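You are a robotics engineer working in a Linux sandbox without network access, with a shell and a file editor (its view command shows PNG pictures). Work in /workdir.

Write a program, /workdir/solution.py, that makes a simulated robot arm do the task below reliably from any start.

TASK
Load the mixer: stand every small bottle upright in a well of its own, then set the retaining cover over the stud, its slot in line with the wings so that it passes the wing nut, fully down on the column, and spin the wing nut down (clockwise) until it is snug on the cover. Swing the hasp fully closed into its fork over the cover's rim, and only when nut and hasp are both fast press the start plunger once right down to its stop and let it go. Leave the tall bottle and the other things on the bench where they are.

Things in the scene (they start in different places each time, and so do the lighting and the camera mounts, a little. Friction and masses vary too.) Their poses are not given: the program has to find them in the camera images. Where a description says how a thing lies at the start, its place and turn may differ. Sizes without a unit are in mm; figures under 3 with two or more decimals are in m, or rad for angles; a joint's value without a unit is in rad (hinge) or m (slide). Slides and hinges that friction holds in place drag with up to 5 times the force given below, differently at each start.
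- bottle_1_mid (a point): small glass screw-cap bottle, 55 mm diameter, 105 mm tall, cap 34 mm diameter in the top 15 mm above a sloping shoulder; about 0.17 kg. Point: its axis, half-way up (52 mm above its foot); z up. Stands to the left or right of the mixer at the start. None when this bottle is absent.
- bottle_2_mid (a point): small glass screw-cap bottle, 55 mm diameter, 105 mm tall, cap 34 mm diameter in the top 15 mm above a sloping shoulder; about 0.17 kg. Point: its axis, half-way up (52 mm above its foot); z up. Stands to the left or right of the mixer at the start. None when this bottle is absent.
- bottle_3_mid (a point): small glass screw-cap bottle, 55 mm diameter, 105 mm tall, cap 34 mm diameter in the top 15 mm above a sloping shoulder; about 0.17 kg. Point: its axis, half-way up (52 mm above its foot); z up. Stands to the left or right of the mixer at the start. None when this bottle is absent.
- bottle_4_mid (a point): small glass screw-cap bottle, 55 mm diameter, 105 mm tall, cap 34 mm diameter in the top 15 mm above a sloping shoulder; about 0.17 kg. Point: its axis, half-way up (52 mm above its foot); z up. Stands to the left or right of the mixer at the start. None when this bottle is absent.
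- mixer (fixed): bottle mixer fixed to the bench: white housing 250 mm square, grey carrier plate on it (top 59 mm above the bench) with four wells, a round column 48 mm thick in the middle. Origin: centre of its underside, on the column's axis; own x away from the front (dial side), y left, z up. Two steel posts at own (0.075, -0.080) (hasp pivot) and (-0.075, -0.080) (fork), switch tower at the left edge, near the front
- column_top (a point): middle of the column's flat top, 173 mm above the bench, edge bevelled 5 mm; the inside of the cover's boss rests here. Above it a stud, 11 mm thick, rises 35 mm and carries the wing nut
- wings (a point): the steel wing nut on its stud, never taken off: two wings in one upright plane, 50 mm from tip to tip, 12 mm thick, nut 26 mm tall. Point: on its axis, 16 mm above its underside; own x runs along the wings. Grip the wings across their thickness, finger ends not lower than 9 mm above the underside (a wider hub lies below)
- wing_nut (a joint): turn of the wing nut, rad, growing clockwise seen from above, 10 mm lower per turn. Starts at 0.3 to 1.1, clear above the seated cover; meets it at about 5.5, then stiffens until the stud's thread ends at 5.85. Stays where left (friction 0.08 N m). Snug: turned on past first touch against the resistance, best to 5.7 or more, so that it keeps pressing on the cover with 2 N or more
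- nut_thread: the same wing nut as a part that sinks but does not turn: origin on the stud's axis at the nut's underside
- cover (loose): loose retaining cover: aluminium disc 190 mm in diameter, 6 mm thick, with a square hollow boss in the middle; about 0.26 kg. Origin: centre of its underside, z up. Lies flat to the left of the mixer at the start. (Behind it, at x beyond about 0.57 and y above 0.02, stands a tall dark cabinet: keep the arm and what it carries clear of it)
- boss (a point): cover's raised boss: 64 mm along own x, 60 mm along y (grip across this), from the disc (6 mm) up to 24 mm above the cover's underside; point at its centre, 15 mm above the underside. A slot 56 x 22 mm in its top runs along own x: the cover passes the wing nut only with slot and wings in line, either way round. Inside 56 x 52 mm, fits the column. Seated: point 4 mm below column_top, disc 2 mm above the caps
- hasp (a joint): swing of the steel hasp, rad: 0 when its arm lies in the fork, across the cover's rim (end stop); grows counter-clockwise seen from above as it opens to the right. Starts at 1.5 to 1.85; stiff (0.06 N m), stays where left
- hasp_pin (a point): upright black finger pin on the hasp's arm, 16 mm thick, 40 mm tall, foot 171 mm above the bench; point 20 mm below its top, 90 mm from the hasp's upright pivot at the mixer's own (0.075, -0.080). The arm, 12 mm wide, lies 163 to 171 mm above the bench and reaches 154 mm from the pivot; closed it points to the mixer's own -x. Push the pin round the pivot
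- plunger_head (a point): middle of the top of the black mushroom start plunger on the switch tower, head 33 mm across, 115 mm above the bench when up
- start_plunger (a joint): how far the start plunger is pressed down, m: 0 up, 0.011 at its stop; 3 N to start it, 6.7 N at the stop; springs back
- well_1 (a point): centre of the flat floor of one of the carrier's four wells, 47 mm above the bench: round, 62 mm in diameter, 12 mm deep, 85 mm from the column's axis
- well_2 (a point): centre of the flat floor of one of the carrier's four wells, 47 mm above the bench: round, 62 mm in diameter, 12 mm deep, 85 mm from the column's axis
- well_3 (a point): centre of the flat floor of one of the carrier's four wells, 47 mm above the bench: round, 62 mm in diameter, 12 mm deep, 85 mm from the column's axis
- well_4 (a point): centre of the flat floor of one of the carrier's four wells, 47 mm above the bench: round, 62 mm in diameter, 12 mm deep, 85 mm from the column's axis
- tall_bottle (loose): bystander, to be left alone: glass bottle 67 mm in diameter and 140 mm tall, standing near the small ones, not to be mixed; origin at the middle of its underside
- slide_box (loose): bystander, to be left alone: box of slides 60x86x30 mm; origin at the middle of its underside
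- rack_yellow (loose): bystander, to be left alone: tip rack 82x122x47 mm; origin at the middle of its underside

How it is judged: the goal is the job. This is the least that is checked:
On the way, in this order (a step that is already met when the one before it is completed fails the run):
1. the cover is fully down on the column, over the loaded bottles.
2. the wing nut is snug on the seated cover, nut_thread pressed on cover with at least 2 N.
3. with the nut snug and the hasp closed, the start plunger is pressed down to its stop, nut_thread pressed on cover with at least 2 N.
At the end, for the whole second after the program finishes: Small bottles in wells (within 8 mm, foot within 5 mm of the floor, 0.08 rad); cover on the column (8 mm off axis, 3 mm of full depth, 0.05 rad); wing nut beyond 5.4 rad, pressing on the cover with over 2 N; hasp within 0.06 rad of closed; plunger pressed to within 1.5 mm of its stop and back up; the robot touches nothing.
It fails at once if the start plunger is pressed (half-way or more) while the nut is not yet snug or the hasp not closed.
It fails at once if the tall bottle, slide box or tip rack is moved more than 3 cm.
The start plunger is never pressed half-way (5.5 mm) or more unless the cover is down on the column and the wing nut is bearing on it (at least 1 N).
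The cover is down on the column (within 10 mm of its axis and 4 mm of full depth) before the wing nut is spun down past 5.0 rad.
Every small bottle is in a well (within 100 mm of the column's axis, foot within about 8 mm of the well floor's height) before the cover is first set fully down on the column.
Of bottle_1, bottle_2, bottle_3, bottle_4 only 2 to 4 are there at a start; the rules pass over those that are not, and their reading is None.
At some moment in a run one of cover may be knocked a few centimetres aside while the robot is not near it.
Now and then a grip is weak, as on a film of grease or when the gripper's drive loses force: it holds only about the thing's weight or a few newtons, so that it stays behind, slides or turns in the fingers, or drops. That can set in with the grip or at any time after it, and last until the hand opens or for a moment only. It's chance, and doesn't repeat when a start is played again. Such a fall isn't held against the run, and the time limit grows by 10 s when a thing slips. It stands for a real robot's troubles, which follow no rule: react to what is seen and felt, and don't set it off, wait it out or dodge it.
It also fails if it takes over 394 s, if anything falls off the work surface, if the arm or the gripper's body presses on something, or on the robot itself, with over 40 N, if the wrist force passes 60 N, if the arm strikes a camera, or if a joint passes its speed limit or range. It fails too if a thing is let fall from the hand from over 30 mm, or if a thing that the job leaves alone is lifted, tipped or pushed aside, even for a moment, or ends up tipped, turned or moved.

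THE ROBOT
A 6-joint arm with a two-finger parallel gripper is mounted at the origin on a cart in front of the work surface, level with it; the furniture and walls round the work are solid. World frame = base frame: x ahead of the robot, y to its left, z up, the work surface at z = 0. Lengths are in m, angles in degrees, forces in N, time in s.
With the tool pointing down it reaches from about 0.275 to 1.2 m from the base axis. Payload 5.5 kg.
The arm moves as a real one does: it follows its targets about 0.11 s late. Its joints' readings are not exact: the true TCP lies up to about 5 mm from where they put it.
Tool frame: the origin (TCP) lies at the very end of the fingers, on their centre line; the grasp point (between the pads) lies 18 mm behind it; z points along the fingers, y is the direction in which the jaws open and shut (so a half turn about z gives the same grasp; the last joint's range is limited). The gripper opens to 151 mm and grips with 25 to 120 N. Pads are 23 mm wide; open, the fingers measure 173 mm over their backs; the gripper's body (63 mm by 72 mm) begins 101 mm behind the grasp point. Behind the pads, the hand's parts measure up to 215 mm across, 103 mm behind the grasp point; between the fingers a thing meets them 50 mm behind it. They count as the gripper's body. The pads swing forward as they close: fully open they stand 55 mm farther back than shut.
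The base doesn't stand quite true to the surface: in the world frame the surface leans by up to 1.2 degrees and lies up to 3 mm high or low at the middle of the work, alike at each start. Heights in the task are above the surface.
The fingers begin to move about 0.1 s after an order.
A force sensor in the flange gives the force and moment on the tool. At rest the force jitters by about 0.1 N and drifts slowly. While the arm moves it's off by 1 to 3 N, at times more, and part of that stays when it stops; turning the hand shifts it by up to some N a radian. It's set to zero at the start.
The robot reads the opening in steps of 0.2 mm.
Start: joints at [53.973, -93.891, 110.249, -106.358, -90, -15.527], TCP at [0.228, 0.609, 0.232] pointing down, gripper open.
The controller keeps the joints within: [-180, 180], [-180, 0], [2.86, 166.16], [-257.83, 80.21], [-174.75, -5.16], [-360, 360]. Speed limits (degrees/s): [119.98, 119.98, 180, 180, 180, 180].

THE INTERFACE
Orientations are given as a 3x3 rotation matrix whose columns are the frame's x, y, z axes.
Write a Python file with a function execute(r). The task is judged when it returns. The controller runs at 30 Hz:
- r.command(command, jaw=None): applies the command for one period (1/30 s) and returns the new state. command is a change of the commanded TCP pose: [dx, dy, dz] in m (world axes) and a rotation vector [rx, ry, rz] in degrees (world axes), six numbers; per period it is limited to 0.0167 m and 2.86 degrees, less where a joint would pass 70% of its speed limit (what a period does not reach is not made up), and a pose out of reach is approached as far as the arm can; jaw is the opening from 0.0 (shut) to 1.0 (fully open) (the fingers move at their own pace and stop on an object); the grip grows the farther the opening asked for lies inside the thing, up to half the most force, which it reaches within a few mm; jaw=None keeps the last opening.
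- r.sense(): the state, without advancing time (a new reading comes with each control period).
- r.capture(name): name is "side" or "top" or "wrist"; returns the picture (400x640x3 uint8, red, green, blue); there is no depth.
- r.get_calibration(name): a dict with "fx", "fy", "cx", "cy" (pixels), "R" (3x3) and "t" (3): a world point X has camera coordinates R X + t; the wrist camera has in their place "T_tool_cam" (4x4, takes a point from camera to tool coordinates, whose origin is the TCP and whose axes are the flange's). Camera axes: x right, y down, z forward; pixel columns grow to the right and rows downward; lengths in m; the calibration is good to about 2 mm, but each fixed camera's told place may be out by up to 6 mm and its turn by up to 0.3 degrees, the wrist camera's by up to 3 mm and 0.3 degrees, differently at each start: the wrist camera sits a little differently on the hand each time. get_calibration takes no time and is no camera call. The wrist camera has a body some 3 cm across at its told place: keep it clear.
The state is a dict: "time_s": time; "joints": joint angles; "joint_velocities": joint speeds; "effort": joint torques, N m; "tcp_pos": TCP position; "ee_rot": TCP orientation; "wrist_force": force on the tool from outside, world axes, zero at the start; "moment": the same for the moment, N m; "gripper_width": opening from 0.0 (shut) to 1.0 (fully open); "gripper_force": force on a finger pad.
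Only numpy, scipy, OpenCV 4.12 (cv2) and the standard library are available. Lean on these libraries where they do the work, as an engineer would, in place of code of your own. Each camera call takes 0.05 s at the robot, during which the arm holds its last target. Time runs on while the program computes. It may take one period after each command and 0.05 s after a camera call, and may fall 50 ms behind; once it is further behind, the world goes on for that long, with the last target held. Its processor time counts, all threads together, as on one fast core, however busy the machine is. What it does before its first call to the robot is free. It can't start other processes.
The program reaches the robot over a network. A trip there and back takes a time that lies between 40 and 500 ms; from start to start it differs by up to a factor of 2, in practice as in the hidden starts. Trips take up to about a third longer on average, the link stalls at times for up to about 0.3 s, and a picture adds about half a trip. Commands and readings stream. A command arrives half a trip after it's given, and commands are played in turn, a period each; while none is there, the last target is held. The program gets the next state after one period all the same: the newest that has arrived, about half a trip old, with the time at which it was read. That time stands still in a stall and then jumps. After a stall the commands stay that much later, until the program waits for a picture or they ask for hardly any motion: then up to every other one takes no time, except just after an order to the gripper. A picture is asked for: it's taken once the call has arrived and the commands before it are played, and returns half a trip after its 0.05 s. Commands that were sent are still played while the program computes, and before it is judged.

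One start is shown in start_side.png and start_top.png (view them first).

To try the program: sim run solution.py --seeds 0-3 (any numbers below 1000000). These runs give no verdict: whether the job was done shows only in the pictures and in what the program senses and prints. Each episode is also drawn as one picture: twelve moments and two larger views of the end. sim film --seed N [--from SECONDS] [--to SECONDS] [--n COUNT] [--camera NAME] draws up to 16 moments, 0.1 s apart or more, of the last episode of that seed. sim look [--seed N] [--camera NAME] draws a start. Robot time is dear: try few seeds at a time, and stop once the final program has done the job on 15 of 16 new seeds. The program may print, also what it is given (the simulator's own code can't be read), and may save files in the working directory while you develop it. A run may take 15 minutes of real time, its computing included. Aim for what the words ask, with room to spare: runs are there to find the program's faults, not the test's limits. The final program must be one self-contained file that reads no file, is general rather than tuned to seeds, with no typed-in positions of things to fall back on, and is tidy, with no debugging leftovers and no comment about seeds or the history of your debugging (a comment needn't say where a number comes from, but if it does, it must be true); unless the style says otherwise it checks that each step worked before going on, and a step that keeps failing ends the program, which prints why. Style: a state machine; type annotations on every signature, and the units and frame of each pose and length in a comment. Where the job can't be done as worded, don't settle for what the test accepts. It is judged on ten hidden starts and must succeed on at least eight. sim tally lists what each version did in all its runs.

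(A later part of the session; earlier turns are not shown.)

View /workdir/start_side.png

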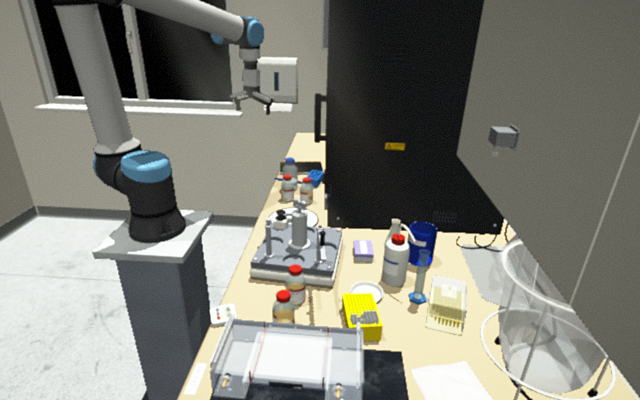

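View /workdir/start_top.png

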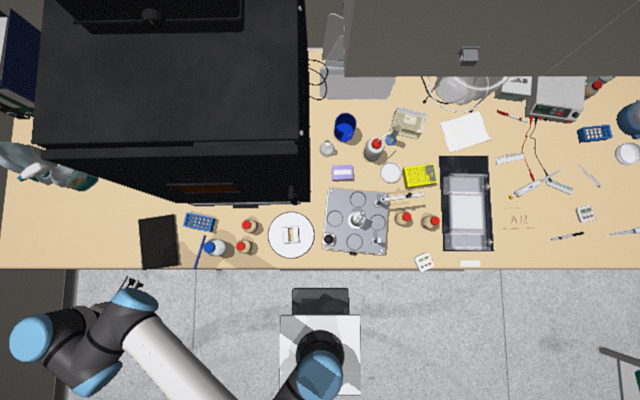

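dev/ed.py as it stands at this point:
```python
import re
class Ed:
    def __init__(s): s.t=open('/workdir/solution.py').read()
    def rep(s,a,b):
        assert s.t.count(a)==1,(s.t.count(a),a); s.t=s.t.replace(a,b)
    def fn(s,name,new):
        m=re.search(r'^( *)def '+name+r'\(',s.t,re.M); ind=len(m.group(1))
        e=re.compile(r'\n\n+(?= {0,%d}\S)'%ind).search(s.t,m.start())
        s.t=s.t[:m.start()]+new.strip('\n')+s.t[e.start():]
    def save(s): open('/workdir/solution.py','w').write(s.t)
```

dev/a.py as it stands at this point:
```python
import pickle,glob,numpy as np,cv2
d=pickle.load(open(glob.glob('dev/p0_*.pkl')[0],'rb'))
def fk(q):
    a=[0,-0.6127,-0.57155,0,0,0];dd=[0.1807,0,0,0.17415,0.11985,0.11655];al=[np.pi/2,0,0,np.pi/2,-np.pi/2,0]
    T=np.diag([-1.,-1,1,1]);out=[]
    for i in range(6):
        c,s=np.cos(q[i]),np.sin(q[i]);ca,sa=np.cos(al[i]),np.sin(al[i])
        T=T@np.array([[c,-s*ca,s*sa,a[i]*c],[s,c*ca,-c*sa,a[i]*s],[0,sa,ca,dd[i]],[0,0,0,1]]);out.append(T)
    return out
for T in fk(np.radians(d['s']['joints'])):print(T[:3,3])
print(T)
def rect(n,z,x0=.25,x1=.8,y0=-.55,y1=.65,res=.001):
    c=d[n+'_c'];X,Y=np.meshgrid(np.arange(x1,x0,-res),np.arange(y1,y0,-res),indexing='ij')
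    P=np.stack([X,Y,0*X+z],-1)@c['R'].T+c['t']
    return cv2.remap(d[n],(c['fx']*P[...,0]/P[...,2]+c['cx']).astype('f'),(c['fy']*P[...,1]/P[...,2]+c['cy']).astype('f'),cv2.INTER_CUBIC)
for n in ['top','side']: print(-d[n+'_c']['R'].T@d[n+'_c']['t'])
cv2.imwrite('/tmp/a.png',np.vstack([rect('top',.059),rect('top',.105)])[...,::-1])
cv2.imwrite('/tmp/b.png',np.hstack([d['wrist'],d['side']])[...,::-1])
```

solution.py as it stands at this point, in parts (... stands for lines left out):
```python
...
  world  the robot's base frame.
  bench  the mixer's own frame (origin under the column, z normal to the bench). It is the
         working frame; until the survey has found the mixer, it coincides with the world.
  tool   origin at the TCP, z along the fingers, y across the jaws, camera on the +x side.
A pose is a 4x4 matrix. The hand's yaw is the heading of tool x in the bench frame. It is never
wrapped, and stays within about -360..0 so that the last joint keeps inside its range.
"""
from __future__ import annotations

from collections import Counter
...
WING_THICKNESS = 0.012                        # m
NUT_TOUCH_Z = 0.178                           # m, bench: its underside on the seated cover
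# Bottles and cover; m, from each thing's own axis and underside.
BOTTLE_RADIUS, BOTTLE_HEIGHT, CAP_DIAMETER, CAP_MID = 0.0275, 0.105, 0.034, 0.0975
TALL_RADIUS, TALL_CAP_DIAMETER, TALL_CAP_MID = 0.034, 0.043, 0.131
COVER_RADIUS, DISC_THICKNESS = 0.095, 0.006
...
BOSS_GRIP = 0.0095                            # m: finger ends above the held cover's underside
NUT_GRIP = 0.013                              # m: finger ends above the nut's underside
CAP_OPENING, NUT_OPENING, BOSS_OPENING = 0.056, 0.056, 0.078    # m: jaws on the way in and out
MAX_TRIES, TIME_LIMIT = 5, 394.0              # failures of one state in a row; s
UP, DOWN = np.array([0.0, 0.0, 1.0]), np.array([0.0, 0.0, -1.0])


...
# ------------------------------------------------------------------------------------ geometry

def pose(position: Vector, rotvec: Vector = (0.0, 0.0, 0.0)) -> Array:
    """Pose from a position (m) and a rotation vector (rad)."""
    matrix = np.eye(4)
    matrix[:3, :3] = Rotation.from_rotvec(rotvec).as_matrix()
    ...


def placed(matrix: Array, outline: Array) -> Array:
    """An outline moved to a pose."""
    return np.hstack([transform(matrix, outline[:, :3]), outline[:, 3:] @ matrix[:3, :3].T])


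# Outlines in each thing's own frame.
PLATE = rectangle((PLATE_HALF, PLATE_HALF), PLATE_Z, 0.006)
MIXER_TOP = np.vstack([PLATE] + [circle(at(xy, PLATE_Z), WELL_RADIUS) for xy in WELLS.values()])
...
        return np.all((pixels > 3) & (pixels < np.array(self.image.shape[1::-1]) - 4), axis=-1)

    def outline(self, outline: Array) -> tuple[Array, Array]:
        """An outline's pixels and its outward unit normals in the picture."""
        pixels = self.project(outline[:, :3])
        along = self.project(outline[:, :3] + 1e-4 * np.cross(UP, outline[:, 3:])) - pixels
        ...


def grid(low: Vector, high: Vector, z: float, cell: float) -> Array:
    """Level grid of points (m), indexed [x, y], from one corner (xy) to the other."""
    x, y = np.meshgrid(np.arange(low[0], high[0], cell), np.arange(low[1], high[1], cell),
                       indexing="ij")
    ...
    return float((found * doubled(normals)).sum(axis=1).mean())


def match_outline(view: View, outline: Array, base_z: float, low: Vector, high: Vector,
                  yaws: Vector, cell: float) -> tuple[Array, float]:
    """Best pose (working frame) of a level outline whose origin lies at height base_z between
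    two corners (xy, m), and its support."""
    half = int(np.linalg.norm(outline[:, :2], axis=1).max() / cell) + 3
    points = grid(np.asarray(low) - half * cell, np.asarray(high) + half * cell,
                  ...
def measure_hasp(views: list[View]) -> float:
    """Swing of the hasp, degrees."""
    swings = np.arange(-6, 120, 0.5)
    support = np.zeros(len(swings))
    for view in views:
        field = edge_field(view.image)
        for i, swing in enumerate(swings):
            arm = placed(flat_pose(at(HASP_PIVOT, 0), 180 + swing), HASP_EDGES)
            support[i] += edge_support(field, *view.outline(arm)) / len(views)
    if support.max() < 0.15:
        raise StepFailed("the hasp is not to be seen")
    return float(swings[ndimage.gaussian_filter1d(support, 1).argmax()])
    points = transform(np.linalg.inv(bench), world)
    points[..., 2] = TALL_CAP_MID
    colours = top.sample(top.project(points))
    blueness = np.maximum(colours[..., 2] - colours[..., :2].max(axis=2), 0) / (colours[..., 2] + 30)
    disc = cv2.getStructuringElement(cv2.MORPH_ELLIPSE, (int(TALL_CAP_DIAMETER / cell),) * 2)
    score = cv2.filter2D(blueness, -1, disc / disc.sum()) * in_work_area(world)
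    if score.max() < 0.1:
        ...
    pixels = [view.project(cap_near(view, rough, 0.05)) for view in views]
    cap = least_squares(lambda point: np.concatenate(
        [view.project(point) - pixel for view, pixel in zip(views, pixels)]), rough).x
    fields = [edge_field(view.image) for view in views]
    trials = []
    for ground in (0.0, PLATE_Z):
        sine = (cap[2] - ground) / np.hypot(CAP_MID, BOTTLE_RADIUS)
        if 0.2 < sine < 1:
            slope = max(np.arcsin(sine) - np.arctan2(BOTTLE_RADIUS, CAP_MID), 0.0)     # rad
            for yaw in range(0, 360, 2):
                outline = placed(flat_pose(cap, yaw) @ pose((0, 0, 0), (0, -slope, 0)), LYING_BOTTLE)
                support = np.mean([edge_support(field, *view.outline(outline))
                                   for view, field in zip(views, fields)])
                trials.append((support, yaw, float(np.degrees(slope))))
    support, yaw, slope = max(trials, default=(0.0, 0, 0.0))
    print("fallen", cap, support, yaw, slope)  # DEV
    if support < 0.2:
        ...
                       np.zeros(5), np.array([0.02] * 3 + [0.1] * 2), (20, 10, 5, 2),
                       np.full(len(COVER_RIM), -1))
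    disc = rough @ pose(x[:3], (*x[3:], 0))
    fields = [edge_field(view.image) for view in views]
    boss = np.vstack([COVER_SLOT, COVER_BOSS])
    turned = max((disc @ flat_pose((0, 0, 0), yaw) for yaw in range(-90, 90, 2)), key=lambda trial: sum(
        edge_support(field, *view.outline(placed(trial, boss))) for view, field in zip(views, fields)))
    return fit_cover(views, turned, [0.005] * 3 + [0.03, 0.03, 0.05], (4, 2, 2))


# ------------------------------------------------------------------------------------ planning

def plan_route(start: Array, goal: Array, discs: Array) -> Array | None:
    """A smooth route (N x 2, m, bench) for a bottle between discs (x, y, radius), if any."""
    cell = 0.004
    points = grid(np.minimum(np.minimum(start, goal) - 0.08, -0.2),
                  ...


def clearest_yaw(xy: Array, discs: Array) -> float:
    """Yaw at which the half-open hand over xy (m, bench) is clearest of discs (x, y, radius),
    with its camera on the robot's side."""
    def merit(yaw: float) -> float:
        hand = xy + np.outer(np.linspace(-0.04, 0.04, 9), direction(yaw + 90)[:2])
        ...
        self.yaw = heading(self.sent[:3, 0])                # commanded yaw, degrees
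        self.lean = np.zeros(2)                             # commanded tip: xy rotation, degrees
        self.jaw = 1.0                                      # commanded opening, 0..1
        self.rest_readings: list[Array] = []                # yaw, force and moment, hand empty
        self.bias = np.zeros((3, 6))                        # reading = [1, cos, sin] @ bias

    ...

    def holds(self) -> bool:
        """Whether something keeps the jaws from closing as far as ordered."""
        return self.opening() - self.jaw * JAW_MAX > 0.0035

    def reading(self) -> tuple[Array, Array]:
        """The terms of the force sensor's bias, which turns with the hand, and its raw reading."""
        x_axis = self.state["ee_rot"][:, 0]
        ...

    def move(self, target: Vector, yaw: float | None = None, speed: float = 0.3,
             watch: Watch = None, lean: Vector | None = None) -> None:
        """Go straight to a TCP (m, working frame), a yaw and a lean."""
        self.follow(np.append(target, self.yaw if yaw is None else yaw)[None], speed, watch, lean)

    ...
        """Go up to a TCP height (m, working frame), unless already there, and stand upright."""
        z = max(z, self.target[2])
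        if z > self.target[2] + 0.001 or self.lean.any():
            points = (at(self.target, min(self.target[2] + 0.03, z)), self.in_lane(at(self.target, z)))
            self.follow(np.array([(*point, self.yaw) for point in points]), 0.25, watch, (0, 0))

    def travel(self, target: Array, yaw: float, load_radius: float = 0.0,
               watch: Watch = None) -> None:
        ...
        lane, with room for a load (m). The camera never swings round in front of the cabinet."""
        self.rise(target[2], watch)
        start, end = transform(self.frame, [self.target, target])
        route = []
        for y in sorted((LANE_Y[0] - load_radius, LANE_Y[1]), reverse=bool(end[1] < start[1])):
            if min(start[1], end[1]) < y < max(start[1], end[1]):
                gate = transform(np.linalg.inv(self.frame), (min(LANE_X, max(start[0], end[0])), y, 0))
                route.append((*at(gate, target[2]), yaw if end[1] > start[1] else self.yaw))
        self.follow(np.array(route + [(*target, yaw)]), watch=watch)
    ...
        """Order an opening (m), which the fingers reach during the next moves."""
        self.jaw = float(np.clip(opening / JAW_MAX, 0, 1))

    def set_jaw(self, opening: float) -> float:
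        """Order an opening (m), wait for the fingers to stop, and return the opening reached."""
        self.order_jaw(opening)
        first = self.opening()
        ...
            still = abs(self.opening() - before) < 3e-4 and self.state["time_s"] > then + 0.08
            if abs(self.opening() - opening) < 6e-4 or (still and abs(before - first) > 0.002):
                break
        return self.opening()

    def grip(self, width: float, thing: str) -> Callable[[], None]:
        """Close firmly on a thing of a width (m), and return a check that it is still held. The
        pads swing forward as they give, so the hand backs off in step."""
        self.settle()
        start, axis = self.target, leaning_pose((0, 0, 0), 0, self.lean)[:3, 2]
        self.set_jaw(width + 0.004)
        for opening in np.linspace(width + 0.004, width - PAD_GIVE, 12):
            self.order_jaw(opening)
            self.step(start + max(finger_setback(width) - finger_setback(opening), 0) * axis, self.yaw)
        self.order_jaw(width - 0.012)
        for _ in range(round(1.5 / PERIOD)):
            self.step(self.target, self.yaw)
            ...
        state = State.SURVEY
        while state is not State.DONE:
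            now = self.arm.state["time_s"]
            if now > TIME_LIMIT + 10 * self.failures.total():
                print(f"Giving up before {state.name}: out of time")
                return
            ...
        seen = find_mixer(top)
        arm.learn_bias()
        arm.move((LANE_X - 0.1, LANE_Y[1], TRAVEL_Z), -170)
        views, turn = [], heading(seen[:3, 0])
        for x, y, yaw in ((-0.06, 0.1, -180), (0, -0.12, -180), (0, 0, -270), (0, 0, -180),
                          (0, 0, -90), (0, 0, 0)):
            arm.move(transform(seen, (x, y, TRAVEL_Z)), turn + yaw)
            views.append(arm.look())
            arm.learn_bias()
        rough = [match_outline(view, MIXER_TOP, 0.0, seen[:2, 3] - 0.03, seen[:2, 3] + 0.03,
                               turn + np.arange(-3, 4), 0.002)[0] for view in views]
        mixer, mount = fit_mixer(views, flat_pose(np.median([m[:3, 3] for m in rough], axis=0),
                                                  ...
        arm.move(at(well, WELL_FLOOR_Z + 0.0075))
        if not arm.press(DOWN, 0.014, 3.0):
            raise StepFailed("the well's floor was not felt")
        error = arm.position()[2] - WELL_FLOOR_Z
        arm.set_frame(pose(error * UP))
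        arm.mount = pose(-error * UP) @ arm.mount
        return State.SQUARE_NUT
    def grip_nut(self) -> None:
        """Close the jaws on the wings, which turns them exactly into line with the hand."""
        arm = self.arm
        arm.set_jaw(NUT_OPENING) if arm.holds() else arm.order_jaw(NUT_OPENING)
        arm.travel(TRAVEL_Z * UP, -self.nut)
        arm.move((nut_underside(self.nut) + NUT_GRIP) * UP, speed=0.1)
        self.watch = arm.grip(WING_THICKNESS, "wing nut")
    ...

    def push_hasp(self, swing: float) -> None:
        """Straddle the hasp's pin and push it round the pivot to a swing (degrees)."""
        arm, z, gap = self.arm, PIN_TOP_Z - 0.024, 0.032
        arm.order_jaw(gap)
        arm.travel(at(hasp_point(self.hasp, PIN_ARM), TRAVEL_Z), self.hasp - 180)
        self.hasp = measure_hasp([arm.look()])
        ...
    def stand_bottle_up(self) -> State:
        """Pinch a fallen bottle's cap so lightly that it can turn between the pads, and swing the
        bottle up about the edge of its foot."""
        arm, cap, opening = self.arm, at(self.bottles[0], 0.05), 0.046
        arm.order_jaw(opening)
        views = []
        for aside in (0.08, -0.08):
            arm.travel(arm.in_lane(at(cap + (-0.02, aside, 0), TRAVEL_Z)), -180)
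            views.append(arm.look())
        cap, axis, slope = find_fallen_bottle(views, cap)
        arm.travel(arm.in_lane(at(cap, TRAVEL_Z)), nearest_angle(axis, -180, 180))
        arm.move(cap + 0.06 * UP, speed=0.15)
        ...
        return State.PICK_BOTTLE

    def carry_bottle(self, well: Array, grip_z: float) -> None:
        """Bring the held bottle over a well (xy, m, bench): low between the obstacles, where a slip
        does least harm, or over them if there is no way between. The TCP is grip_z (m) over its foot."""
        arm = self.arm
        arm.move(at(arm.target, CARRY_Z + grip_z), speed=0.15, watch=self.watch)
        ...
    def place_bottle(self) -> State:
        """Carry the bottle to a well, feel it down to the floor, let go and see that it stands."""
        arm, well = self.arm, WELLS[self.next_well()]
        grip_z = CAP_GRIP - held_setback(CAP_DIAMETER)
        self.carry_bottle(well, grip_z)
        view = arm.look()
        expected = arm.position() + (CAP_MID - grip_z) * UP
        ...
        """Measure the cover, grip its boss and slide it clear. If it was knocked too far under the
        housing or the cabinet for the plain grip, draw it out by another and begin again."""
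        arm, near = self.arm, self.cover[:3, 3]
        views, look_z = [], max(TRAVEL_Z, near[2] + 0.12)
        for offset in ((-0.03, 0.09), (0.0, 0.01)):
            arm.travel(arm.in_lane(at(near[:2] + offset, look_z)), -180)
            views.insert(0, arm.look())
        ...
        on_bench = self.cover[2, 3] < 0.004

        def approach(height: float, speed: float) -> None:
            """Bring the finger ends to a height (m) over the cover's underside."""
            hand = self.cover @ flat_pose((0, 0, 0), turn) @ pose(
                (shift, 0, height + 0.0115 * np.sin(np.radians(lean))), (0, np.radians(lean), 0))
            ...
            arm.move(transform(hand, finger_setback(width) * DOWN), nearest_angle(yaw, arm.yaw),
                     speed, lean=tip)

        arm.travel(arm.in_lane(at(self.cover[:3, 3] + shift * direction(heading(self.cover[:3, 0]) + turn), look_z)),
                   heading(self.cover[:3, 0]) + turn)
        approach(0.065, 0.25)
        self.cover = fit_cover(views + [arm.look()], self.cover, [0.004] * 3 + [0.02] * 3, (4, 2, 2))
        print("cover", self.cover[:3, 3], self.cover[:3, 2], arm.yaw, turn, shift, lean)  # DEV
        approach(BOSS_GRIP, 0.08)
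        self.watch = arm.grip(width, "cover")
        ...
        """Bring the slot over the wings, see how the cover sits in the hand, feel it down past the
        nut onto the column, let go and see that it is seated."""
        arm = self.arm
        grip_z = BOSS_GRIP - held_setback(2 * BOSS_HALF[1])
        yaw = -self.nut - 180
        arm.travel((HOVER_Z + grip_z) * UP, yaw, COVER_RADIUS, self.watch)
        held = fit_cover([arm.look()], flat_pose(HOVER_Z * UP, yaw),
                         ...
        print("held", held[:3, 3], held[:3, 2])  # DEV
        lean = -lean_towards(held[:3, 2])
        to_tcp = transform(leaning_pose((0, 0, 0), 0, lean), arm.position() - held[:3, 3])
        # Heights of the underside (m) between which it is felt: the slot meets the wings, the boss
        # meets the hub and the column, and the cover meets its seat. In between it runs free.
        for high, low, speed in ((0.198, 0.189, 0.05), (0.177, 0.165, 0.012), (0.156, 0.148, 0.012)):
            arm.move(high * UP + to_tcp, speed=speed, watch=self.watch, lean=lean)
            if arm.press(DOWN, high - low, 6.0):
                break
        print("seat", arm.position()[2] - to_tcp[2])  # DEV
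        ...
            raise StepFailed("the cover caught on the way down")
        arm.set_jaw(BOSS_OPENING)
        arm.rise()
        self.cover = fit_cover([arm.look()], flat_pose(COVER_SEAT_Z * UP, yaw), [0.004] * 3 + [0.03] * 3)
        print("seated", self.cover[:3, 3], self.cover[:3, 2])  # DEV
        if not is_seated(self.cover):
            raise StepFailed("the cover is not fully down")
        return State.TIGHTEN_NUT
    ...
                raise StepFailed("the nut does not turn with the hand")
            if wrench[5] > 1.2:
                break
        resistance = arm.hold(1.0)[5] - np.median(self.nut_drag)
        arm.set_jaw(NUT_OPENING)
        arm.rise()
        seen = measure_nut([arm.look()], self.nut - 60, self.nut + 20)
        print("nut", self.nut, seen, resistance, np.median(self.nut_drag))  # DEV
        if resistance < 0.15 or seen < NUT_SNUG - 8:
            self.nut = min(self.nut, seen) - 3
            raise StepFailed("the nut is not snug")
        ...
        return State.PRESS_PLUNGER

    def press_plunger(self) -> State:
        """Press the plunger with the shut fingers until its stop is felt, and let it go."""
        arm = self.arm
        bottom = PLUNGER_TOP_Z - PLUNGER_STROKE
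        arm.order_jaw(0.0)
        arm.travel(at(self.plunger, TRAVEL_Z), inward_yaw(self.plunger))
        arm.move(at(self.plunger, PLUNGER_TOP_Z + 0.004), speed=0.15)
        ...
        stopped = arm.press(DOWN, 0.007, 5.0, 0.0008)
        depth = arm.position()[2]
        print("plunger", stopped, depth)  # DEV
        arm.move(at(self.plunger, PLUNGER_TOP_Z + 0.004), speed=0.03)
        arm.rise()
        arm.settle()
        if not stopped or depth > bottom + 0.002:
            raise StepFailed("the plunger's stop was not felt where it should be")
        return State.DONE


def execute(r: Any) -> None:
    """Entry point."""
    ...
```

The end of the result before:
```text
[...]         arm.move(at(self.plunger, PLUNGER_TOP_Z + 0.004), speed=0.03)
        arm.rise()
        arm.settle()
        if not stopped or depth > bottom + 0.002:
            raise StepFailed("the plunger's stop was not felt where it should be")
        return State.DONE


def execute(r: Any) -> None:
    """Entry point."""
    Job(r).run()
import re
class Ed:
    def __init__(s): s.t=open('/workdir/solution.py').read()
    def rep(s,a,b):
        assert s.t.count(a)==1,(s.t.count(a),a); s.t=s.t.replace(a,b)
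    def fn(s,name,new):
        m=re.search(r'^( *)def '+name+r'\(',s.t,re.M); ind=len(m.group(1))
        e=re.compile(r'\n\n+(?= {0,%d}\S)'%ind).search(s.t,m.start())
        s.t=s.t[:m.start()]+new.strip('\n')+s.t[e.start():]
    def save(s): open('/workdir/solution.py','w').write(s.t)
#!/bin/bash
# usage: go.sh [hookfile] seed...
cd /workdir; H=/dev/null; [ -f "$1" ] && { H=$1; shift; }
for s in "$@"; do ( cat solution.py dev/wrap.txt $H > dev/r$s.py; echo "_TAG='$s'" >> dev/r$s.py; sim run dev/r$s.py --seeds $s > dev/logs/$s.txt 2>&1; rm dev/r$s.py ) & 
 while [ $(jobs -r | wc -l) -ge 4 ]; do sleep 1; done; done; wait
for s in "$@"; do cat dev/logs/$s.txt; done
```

```bash
cd /workdir && cat > /tmp/tidy.py <<'EOF'
import sys,re; sys.path.insert(0,'dev')
from ed import Ed
e=Ed()
e.t=''.join(l for l in e.t.splitlines(True) if '# DEV' not in l)
R=e.rep
R('''BOTTLE_RADIUS, BOTTLE_HEIGHT, CAP_DIAMETER, CAP_MID = 0.0275, 0.105, 0.034, 0.0975''','''BOTTLE_RADIUS, CAP_DIAMETER, CAP_MID = 0.0275, 0.034, 0.0975''')
R('''MAX_TRIES, TIME_LIMIT = 5, 394.0              # failures of one state in a row; s
''','''MAX_TRIES = 5                                 # failures of one state in a row
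GIVE_UP_TIME = 430.0                          # s: no state is begun later
''')
R("if now > TIME_LIMIT + 10 * self.failures.total():","if now > GIVE_UP_TIME:")
R('''  tool   origin at the TCP, z along the fingers, y across the jaws, camera on the +x side.
A pose is a 4x4 matrix. The hand's yaw is the heading of tool x in the bench frame. It is never
wrapped, and stays within about -360..0 so that the last joint keeps inside its range.
''','''  tool   origin at the TCP, z along the fingers, y across the jaws, camera on the +x side.
A pose is a 4x4 matrix. The hand's yaw is the heading of tool x in the working frame. It is never
wrapped, and stays within about -360..0 so that the last joint keeps inside its range. The hand's
lean is the rotation vector (xy, degrees, working frame) that tips it from pointing straight down.
''')
R('''    blueness = np.maximum(colours[..., 2] - colours[..., :2].max(axis=2), 0) / (colours[..., 2] + 30)
''','''    blue, other = colours[..., 2], colours[..., :2].max(axis=2)
    blueness = np.maximum(blue - other, 0) / (blue + 30)
''')
R('''                outline = placed(flat_pose(cap, yaw) @ pose((0, 0, 0), (0, -slope, 0)), LYING_BOTTLE)
                support = np.mean([edge_support(field, *view.outline(outline))
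                                   for view, field in zip(views, fields)])
                trials.append((support, yaw, float(np.degrees(slope))))
''','''                bottle = flat_pose(cap, yaw) @ pose((0, 0, 0), (0, -slope, 0))
                support = outline_support(views, fields, placed(bottle, LYING_BOTTLE))
                trials.append((support, yaw, float(np.degrees(slope))))
''')
R('''def match_outline(view: View''','''def outline_support(views: list[View], fields: list[Array], outline: Array) -> float:
    """Mean support of an outline (m, working frame) in views with the given edge fields."""
    return float(np.mean([edge_support(field, *view.outline(outline))
                          for view, field in zip(views, fields)]))


def match_outline(view: View''')
R('''    turned = max((disc @ flat_pose((0, 0, 0), yaw) for yaw in range(-90, 90, 2)), key=lambda trial: sum(
        edge_support(field, *view.outline(placed(trial, boss))) for view, field in zip(views, fields)))
''','''    turned = max((disc @ flat_pose((0, 0, 0), yaw) for yaw in range(-90, 90, 2)),
                 key=lambda trial: outline_support(views, fields, placed(trial, boss)))
''')
R('''    support = np.zeros(len(swings))
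    for view in views:
        field = edge_field(view.image)
        for i, swing in enumerate(swings):
            arm = placed(flat_pose(at(HASP_PIVOT, 0), 180 + swing), HASP_EDGES)
            support[i] += edge_support(field, *view.outline(arm)) / len(views)
''','''    fields = [edge_field(view.image) for view in views]
    arms = [placed(flat_pose(at(HASP_PIVOT, 0), 180 + swing), HASP_EDGES) for swing in swings]
    support = np.array([outline_support(views, fields, arm) for arm in arms])
''')
R('''        self.rest_readings: list[Array] = []                # yaw, force and moment, hand empty''',
  '''        self.rest_readings: list[Array] = []                # bias terms and raw reading, unloaded''')
R('''            points = (at(self.target, min(self.target[2] + 0.03, z)), self.in_lane(at(self.target, z)))
''','''            points = (at(self.target, min(self.target[2] + 0.03, z)),
                      self.in_lane(at(self.target, z)))
''')
R('''        route = []
        for y in sorted(''','''        gate_x, route = min(LANE_X, max(start[0], end[0])), []      # m, world
        for y in sorted(''')
R("(min(LANE_X, max(start[0], end[0])), y, 0))","(gate_x, y, 0))")
R('''    def set_jaw(self, opening: float) -> float:
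        """Order an opening (m), wait for the fingers to stop, and return the opening reached."""''','''    def set_jaw(self, opening: float) -> None:
        """Order an opening (m) and wait for the fingers to stop."""''')
R('''                break
        return self.opening()
''','''                break
''')
R('''            self.step(start + max(finger_setback(width) - finger_setback(opening), 0) * axis, self.yaw)
''','''            swing = max(finger_setback(width) - finger_setback(opening), 0)         # m
            self.step(start + swing * axis, self.yaw)
''')
R('''        arm.set_jaw(NUT_OPENING) if arm.holds() else arm.order_jaw(NUT_OPENING)
''','''        if arm.holds():
            arm.set_jaw(NUT_OPENING)
        else:
            arm.order_jaw(NUT_OPENING)
''')
R('''        """Bring the held bottle over a well (xy, m, bench): low between the obstacles, where a slip
        does least harm, or over them if there is no way between. The TCP is grip_z (m) over its foot."""''',
'''        """Bring the held bottle over a well (xy, m, bench): low between the obstacles, or over
        them if there is no way between. The TCP is grip_z (m) over the bottle's foot."""''')
R('''        arm.travel(arm.in_lane(at(self.cover[:3, 3] + shift * direction(heading(self.cover[:3, 0]) + turn), look_z)),
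                   heading(self.cover[:3, 0]) + turn)
''','''        grip_yaw = heading(self.cover[:3, 0]) + turn
        grip_point = self.cover[:3, 3] + shift * direction(grip_yaw)        # m, bench
        arm.travel(arm.in_lane(at(grip_point, look_z)), grip_yaw)
''')
R('''        self.cover = fit_cover(views + [arm.look()], self.cover, [0.004] * 3 + [0.02] * 3, (4, 2, 2))
''','''        views.append(arm.look())
        self.cover = fit_cover(views, self.cover, [0.004] * 3 + [0.02] * 3, (4, 2, 2))
''')
R('''        self.cover = fit_cover([arm.look()], flat_pose(COVER_SEAT_Z * UP, yaw), [0.004] * 3 + [0.03] * 3)
''','''        self.cover = fit_cover([arm.look()], flat_pose(COVER_SEAT_Z * UP, yaw),
                               [0.004] * 3 + [0.03] * 3)
''')
R('''        for high, low, speed in ((0.198, 0.189, 0.05), (0.177, 0.165, 0.012), (0.156, 0.148, 0.012)):
''','''        for high, low, speed in ((0.198, 0.189, 0.05), (0.177, 0.165, 0.012),
                                 (0.156, 0.148, 0.012)):
''')
R("        # Heights of the underside (m) between which it is felt: the slot meets the wings, the boss\n        # meets the hub and the column, and the cover meets its seat. In between it runs free.",
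  "        # Heights of the underside (m, bench) between which it is felt: the slot meets the wings,\n        # the boss meets the hub and the column, the cover meets its seat. In between it runs free.")
R("if resistance < 0.15 or seen < NUT_SNUG - 8:","if resistance < 0.12 or seen < NUT_SNUG - 15:")
R("        resistance = arm.hold(1.0)[5] - np.median(self.nut_drag)\n","        resistance = arm.hold(1.0)[5] - np.median(self.nut_drag)        # N m\n")
R('''        """Press the plunger with the shut fingers until its stop is felt, and let it go."""''',
  '''        """Press the plunger with the shut fingers until its stop is felt, and let it go, feeling
        that it follows them up."""''')
R("        bottom = PLUNGER_TOP_Z - PLUNGER_STROKE\n","        bottom = PLUNGER_TOP_Z - PLUNGER_STROKE         # m, bench\n")
R('''        arm.move(at(self.plunger, PLUNGER_TOP_Z + 0.004), speed=0.03)
        arm.rise()
''','''        arm.move(at(self.plunger, PLUNGER_TOP_Z - 0.0025), speed=0.02)
        nearly_up = arm.hold(1.0)[2]
        arm.move(at(self.plunger, PLUNGER_TOP_Z + 0.004), speed=0.02)
        spring = nearly_up - arm.hold(1.0)[2]           # N
        arm.rise()
''')
R('''was not felt where it should be")
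''','''was not felt where it should be")
        if spring < 1.5:
            raise StepFailed("the plunger did not spring back")
''')
# units and frames
R('''    """Pose from a position (m) and a rotation vector (rad)."""''','''    """Pose from a position (m) and a rotation vector (rad), in the frame in which they are given."""'''.replace(", in the frame in which they are given",", both in the parent frame"))
R('''    """An outline moved to a pose."""''','''    """An outline (m, a thing's own frame), expressed in the frame in which its pose is given."""''')
R("# Outlines in each thing's own frame.","# Outlines; m, in each thing's own frame.")
R('''        """An outline's pixels and its outward unit normals in the picture."""''','''        """The pixels of an outline (m, working frame) and its outward normals in the picture."""''')
R('''    """Level grid of points (m), indexed [x, y], from one corner (xy) to the other."""''','''    """Level grid of points, indexed [x, y], from one corner (xy) to the other; m, their frame."""''')
R('''    """Best pose (working frame) of a level outline whose origin lies at height base_z between
    two corners (xy, m), and its support."""''','''    """Best pose of a level outline whose origin lies at height base_z between two corners (xy),
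    tried at some yaws (degrees) in steps of cell, and its support; m, working frame."""''')
R('''    """A smooth route (N x 2, m, bench) for a bottle between discs (x, y, radius), if any."""''','''    """A smooth route (N x 2) for a bottle between discs (x, y, radius), if any; m, bench."""''')
R('''    """Yaw at which the half-open hand over xy (m, bench) is clearest of discs (x, y, radius),
    with its camera on the robot's side."""''','''    """Yaw (degrees) at which the half-open hand over xy is clearest of discs (x, y, radius), with
    its camera on the robot's side; m, bench."""''')
R('''        start, axis = self.target, leaning_pose''','''        start, axis = self.target, leaning_pose''')
R('''        arm, z, gap = self.arm, PIN_TOP_Z - 0.024, 0.032
''','''        arm, z, gap = self.arm, PIN_TOP_Z - 0.024, 0.032        # m: TCP height (bench); jaws
''')
R('''        arm, cap, opening = self.arm, at(self.bottles[0], 0.05), 0.046
        arm.order_jaw(opening)
''','''        arm, cap = self.arm, at(self.bottles[0], 0.05)          # m, bench
        arm.order_jaw(0.046)
''')
R('''        grip_z = CAP_GRIP - held_setback(CAP_DIAMETER)
''','''        grip_z = CAP_GRIP - held_setback(CAP_DIAMETER)          # m: TCP over the bottle's foot
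''')
R('''        grip_z = BOSS_GRIP - held_setback(2 * BOSS_HALF[1])
''','''        grip_z = BOSS_GRIP - held_setback(2 * BOSS_HALF[1])     # m: TCP over the underside
''')
R('''        error = arm.position()[2] - WELL_FLOOR_Z
''','''        error = arm.position()[2] - WELL_FLOOR_Z        # m, along bench z
''')
R('''        views, turn = [], heading(seen[:3, 0])
        for x, y, yaw in''','''        views, turn = [], heading(seen[:3, 0])
        # Viewpoints: TCP (m) and yaw (degrees) in the mixer's frame as seen from above.
        for x, y, yaw in''')
R('''        views, look_z = [], max(TRAVEL_Z, near[2] + 0.12)
''','''        views, look_z = [], max(TRAVEL_Z, near[2] + 0.12)       # m, bench
''')
R('''            """Bring the finger ends to a height (m) over the cover's underside."""''','''            """Bring the finger ends to a height (m) over the cover's underside, at speed (m/s)."""''')
R('''        """Go straight to a TCP (m, working frame), a yaw and a lean."""''','''        """Go straight to a TCP (m, working frame), a yaw and a lean at up to speed (m/s)."""''')
e.save()
EOF
python3 /tmp/tidy.py && awk 'length>100{print FILENAME": "FNR": "length}' solution.py
python3 - <<'EOF'
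import ast,re,collections
src=open('/workdir/solution.py').read(); t=ast.parse(src)
words=collections.Counter(re.findall(r'[A-Za-z_]\w*',src))
for n in ast.walk(t):
    if isinstance(n,ast.FunctionDef):
        if n.returns is None or any(a.annotation is None and a.arg!='self' for a in n.args.args): print('unannotated',n.name)
        if words[n.name]<2: print('unused fn',n.name)
        st={x.id for x in ast.walk(n) if isinstance(x,ast.Name) and isinstance(x.ctx,ast.Store)}|{a.arg for a in n.args.args}
        ld={x.id for x in ast.walk(n) if isinstance(x,ast.Name) and isinstance(x.ctx,ast.Load)}
        if st-ld-{'_','self'}: print('unused var',n.name,st-ld)
for n in t.body:
    if isinstance(n,ast.Assign):
        for x in ast.walk(n):
            if isinstance(x,ast.Name) and isinstance(x.ctx,ast.Store) and words[x.id]<2: print('unused',x.id)
    if isinstance(n,(ast.Import,ast.ImportFrom)):
        for a in n.names:
            if words[a.asname or a.name]<2: print('unused import',a.name)
EOF
grep -n -i "seed\|DEV\|print(" solution.py; wc -l solution.py; md5sum solution.py
```

```text
solution.py: 923: 101
solution.py: 949: 101
unused fn execute
unused import annotations
888:                print(f"Giving up before {state.name}: out of time")
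890:            print(f"{now:6.1f} s  {state.name}")
898:                    print(f"Giving up in {state.name}: {reason}")
900:                print(f"          failed: {reason}")
905:        print("Mixer loaded, fastened and started.")
1336 solution.py
ab7d22dc9950642b321cc44572908ee3  solution.py
```

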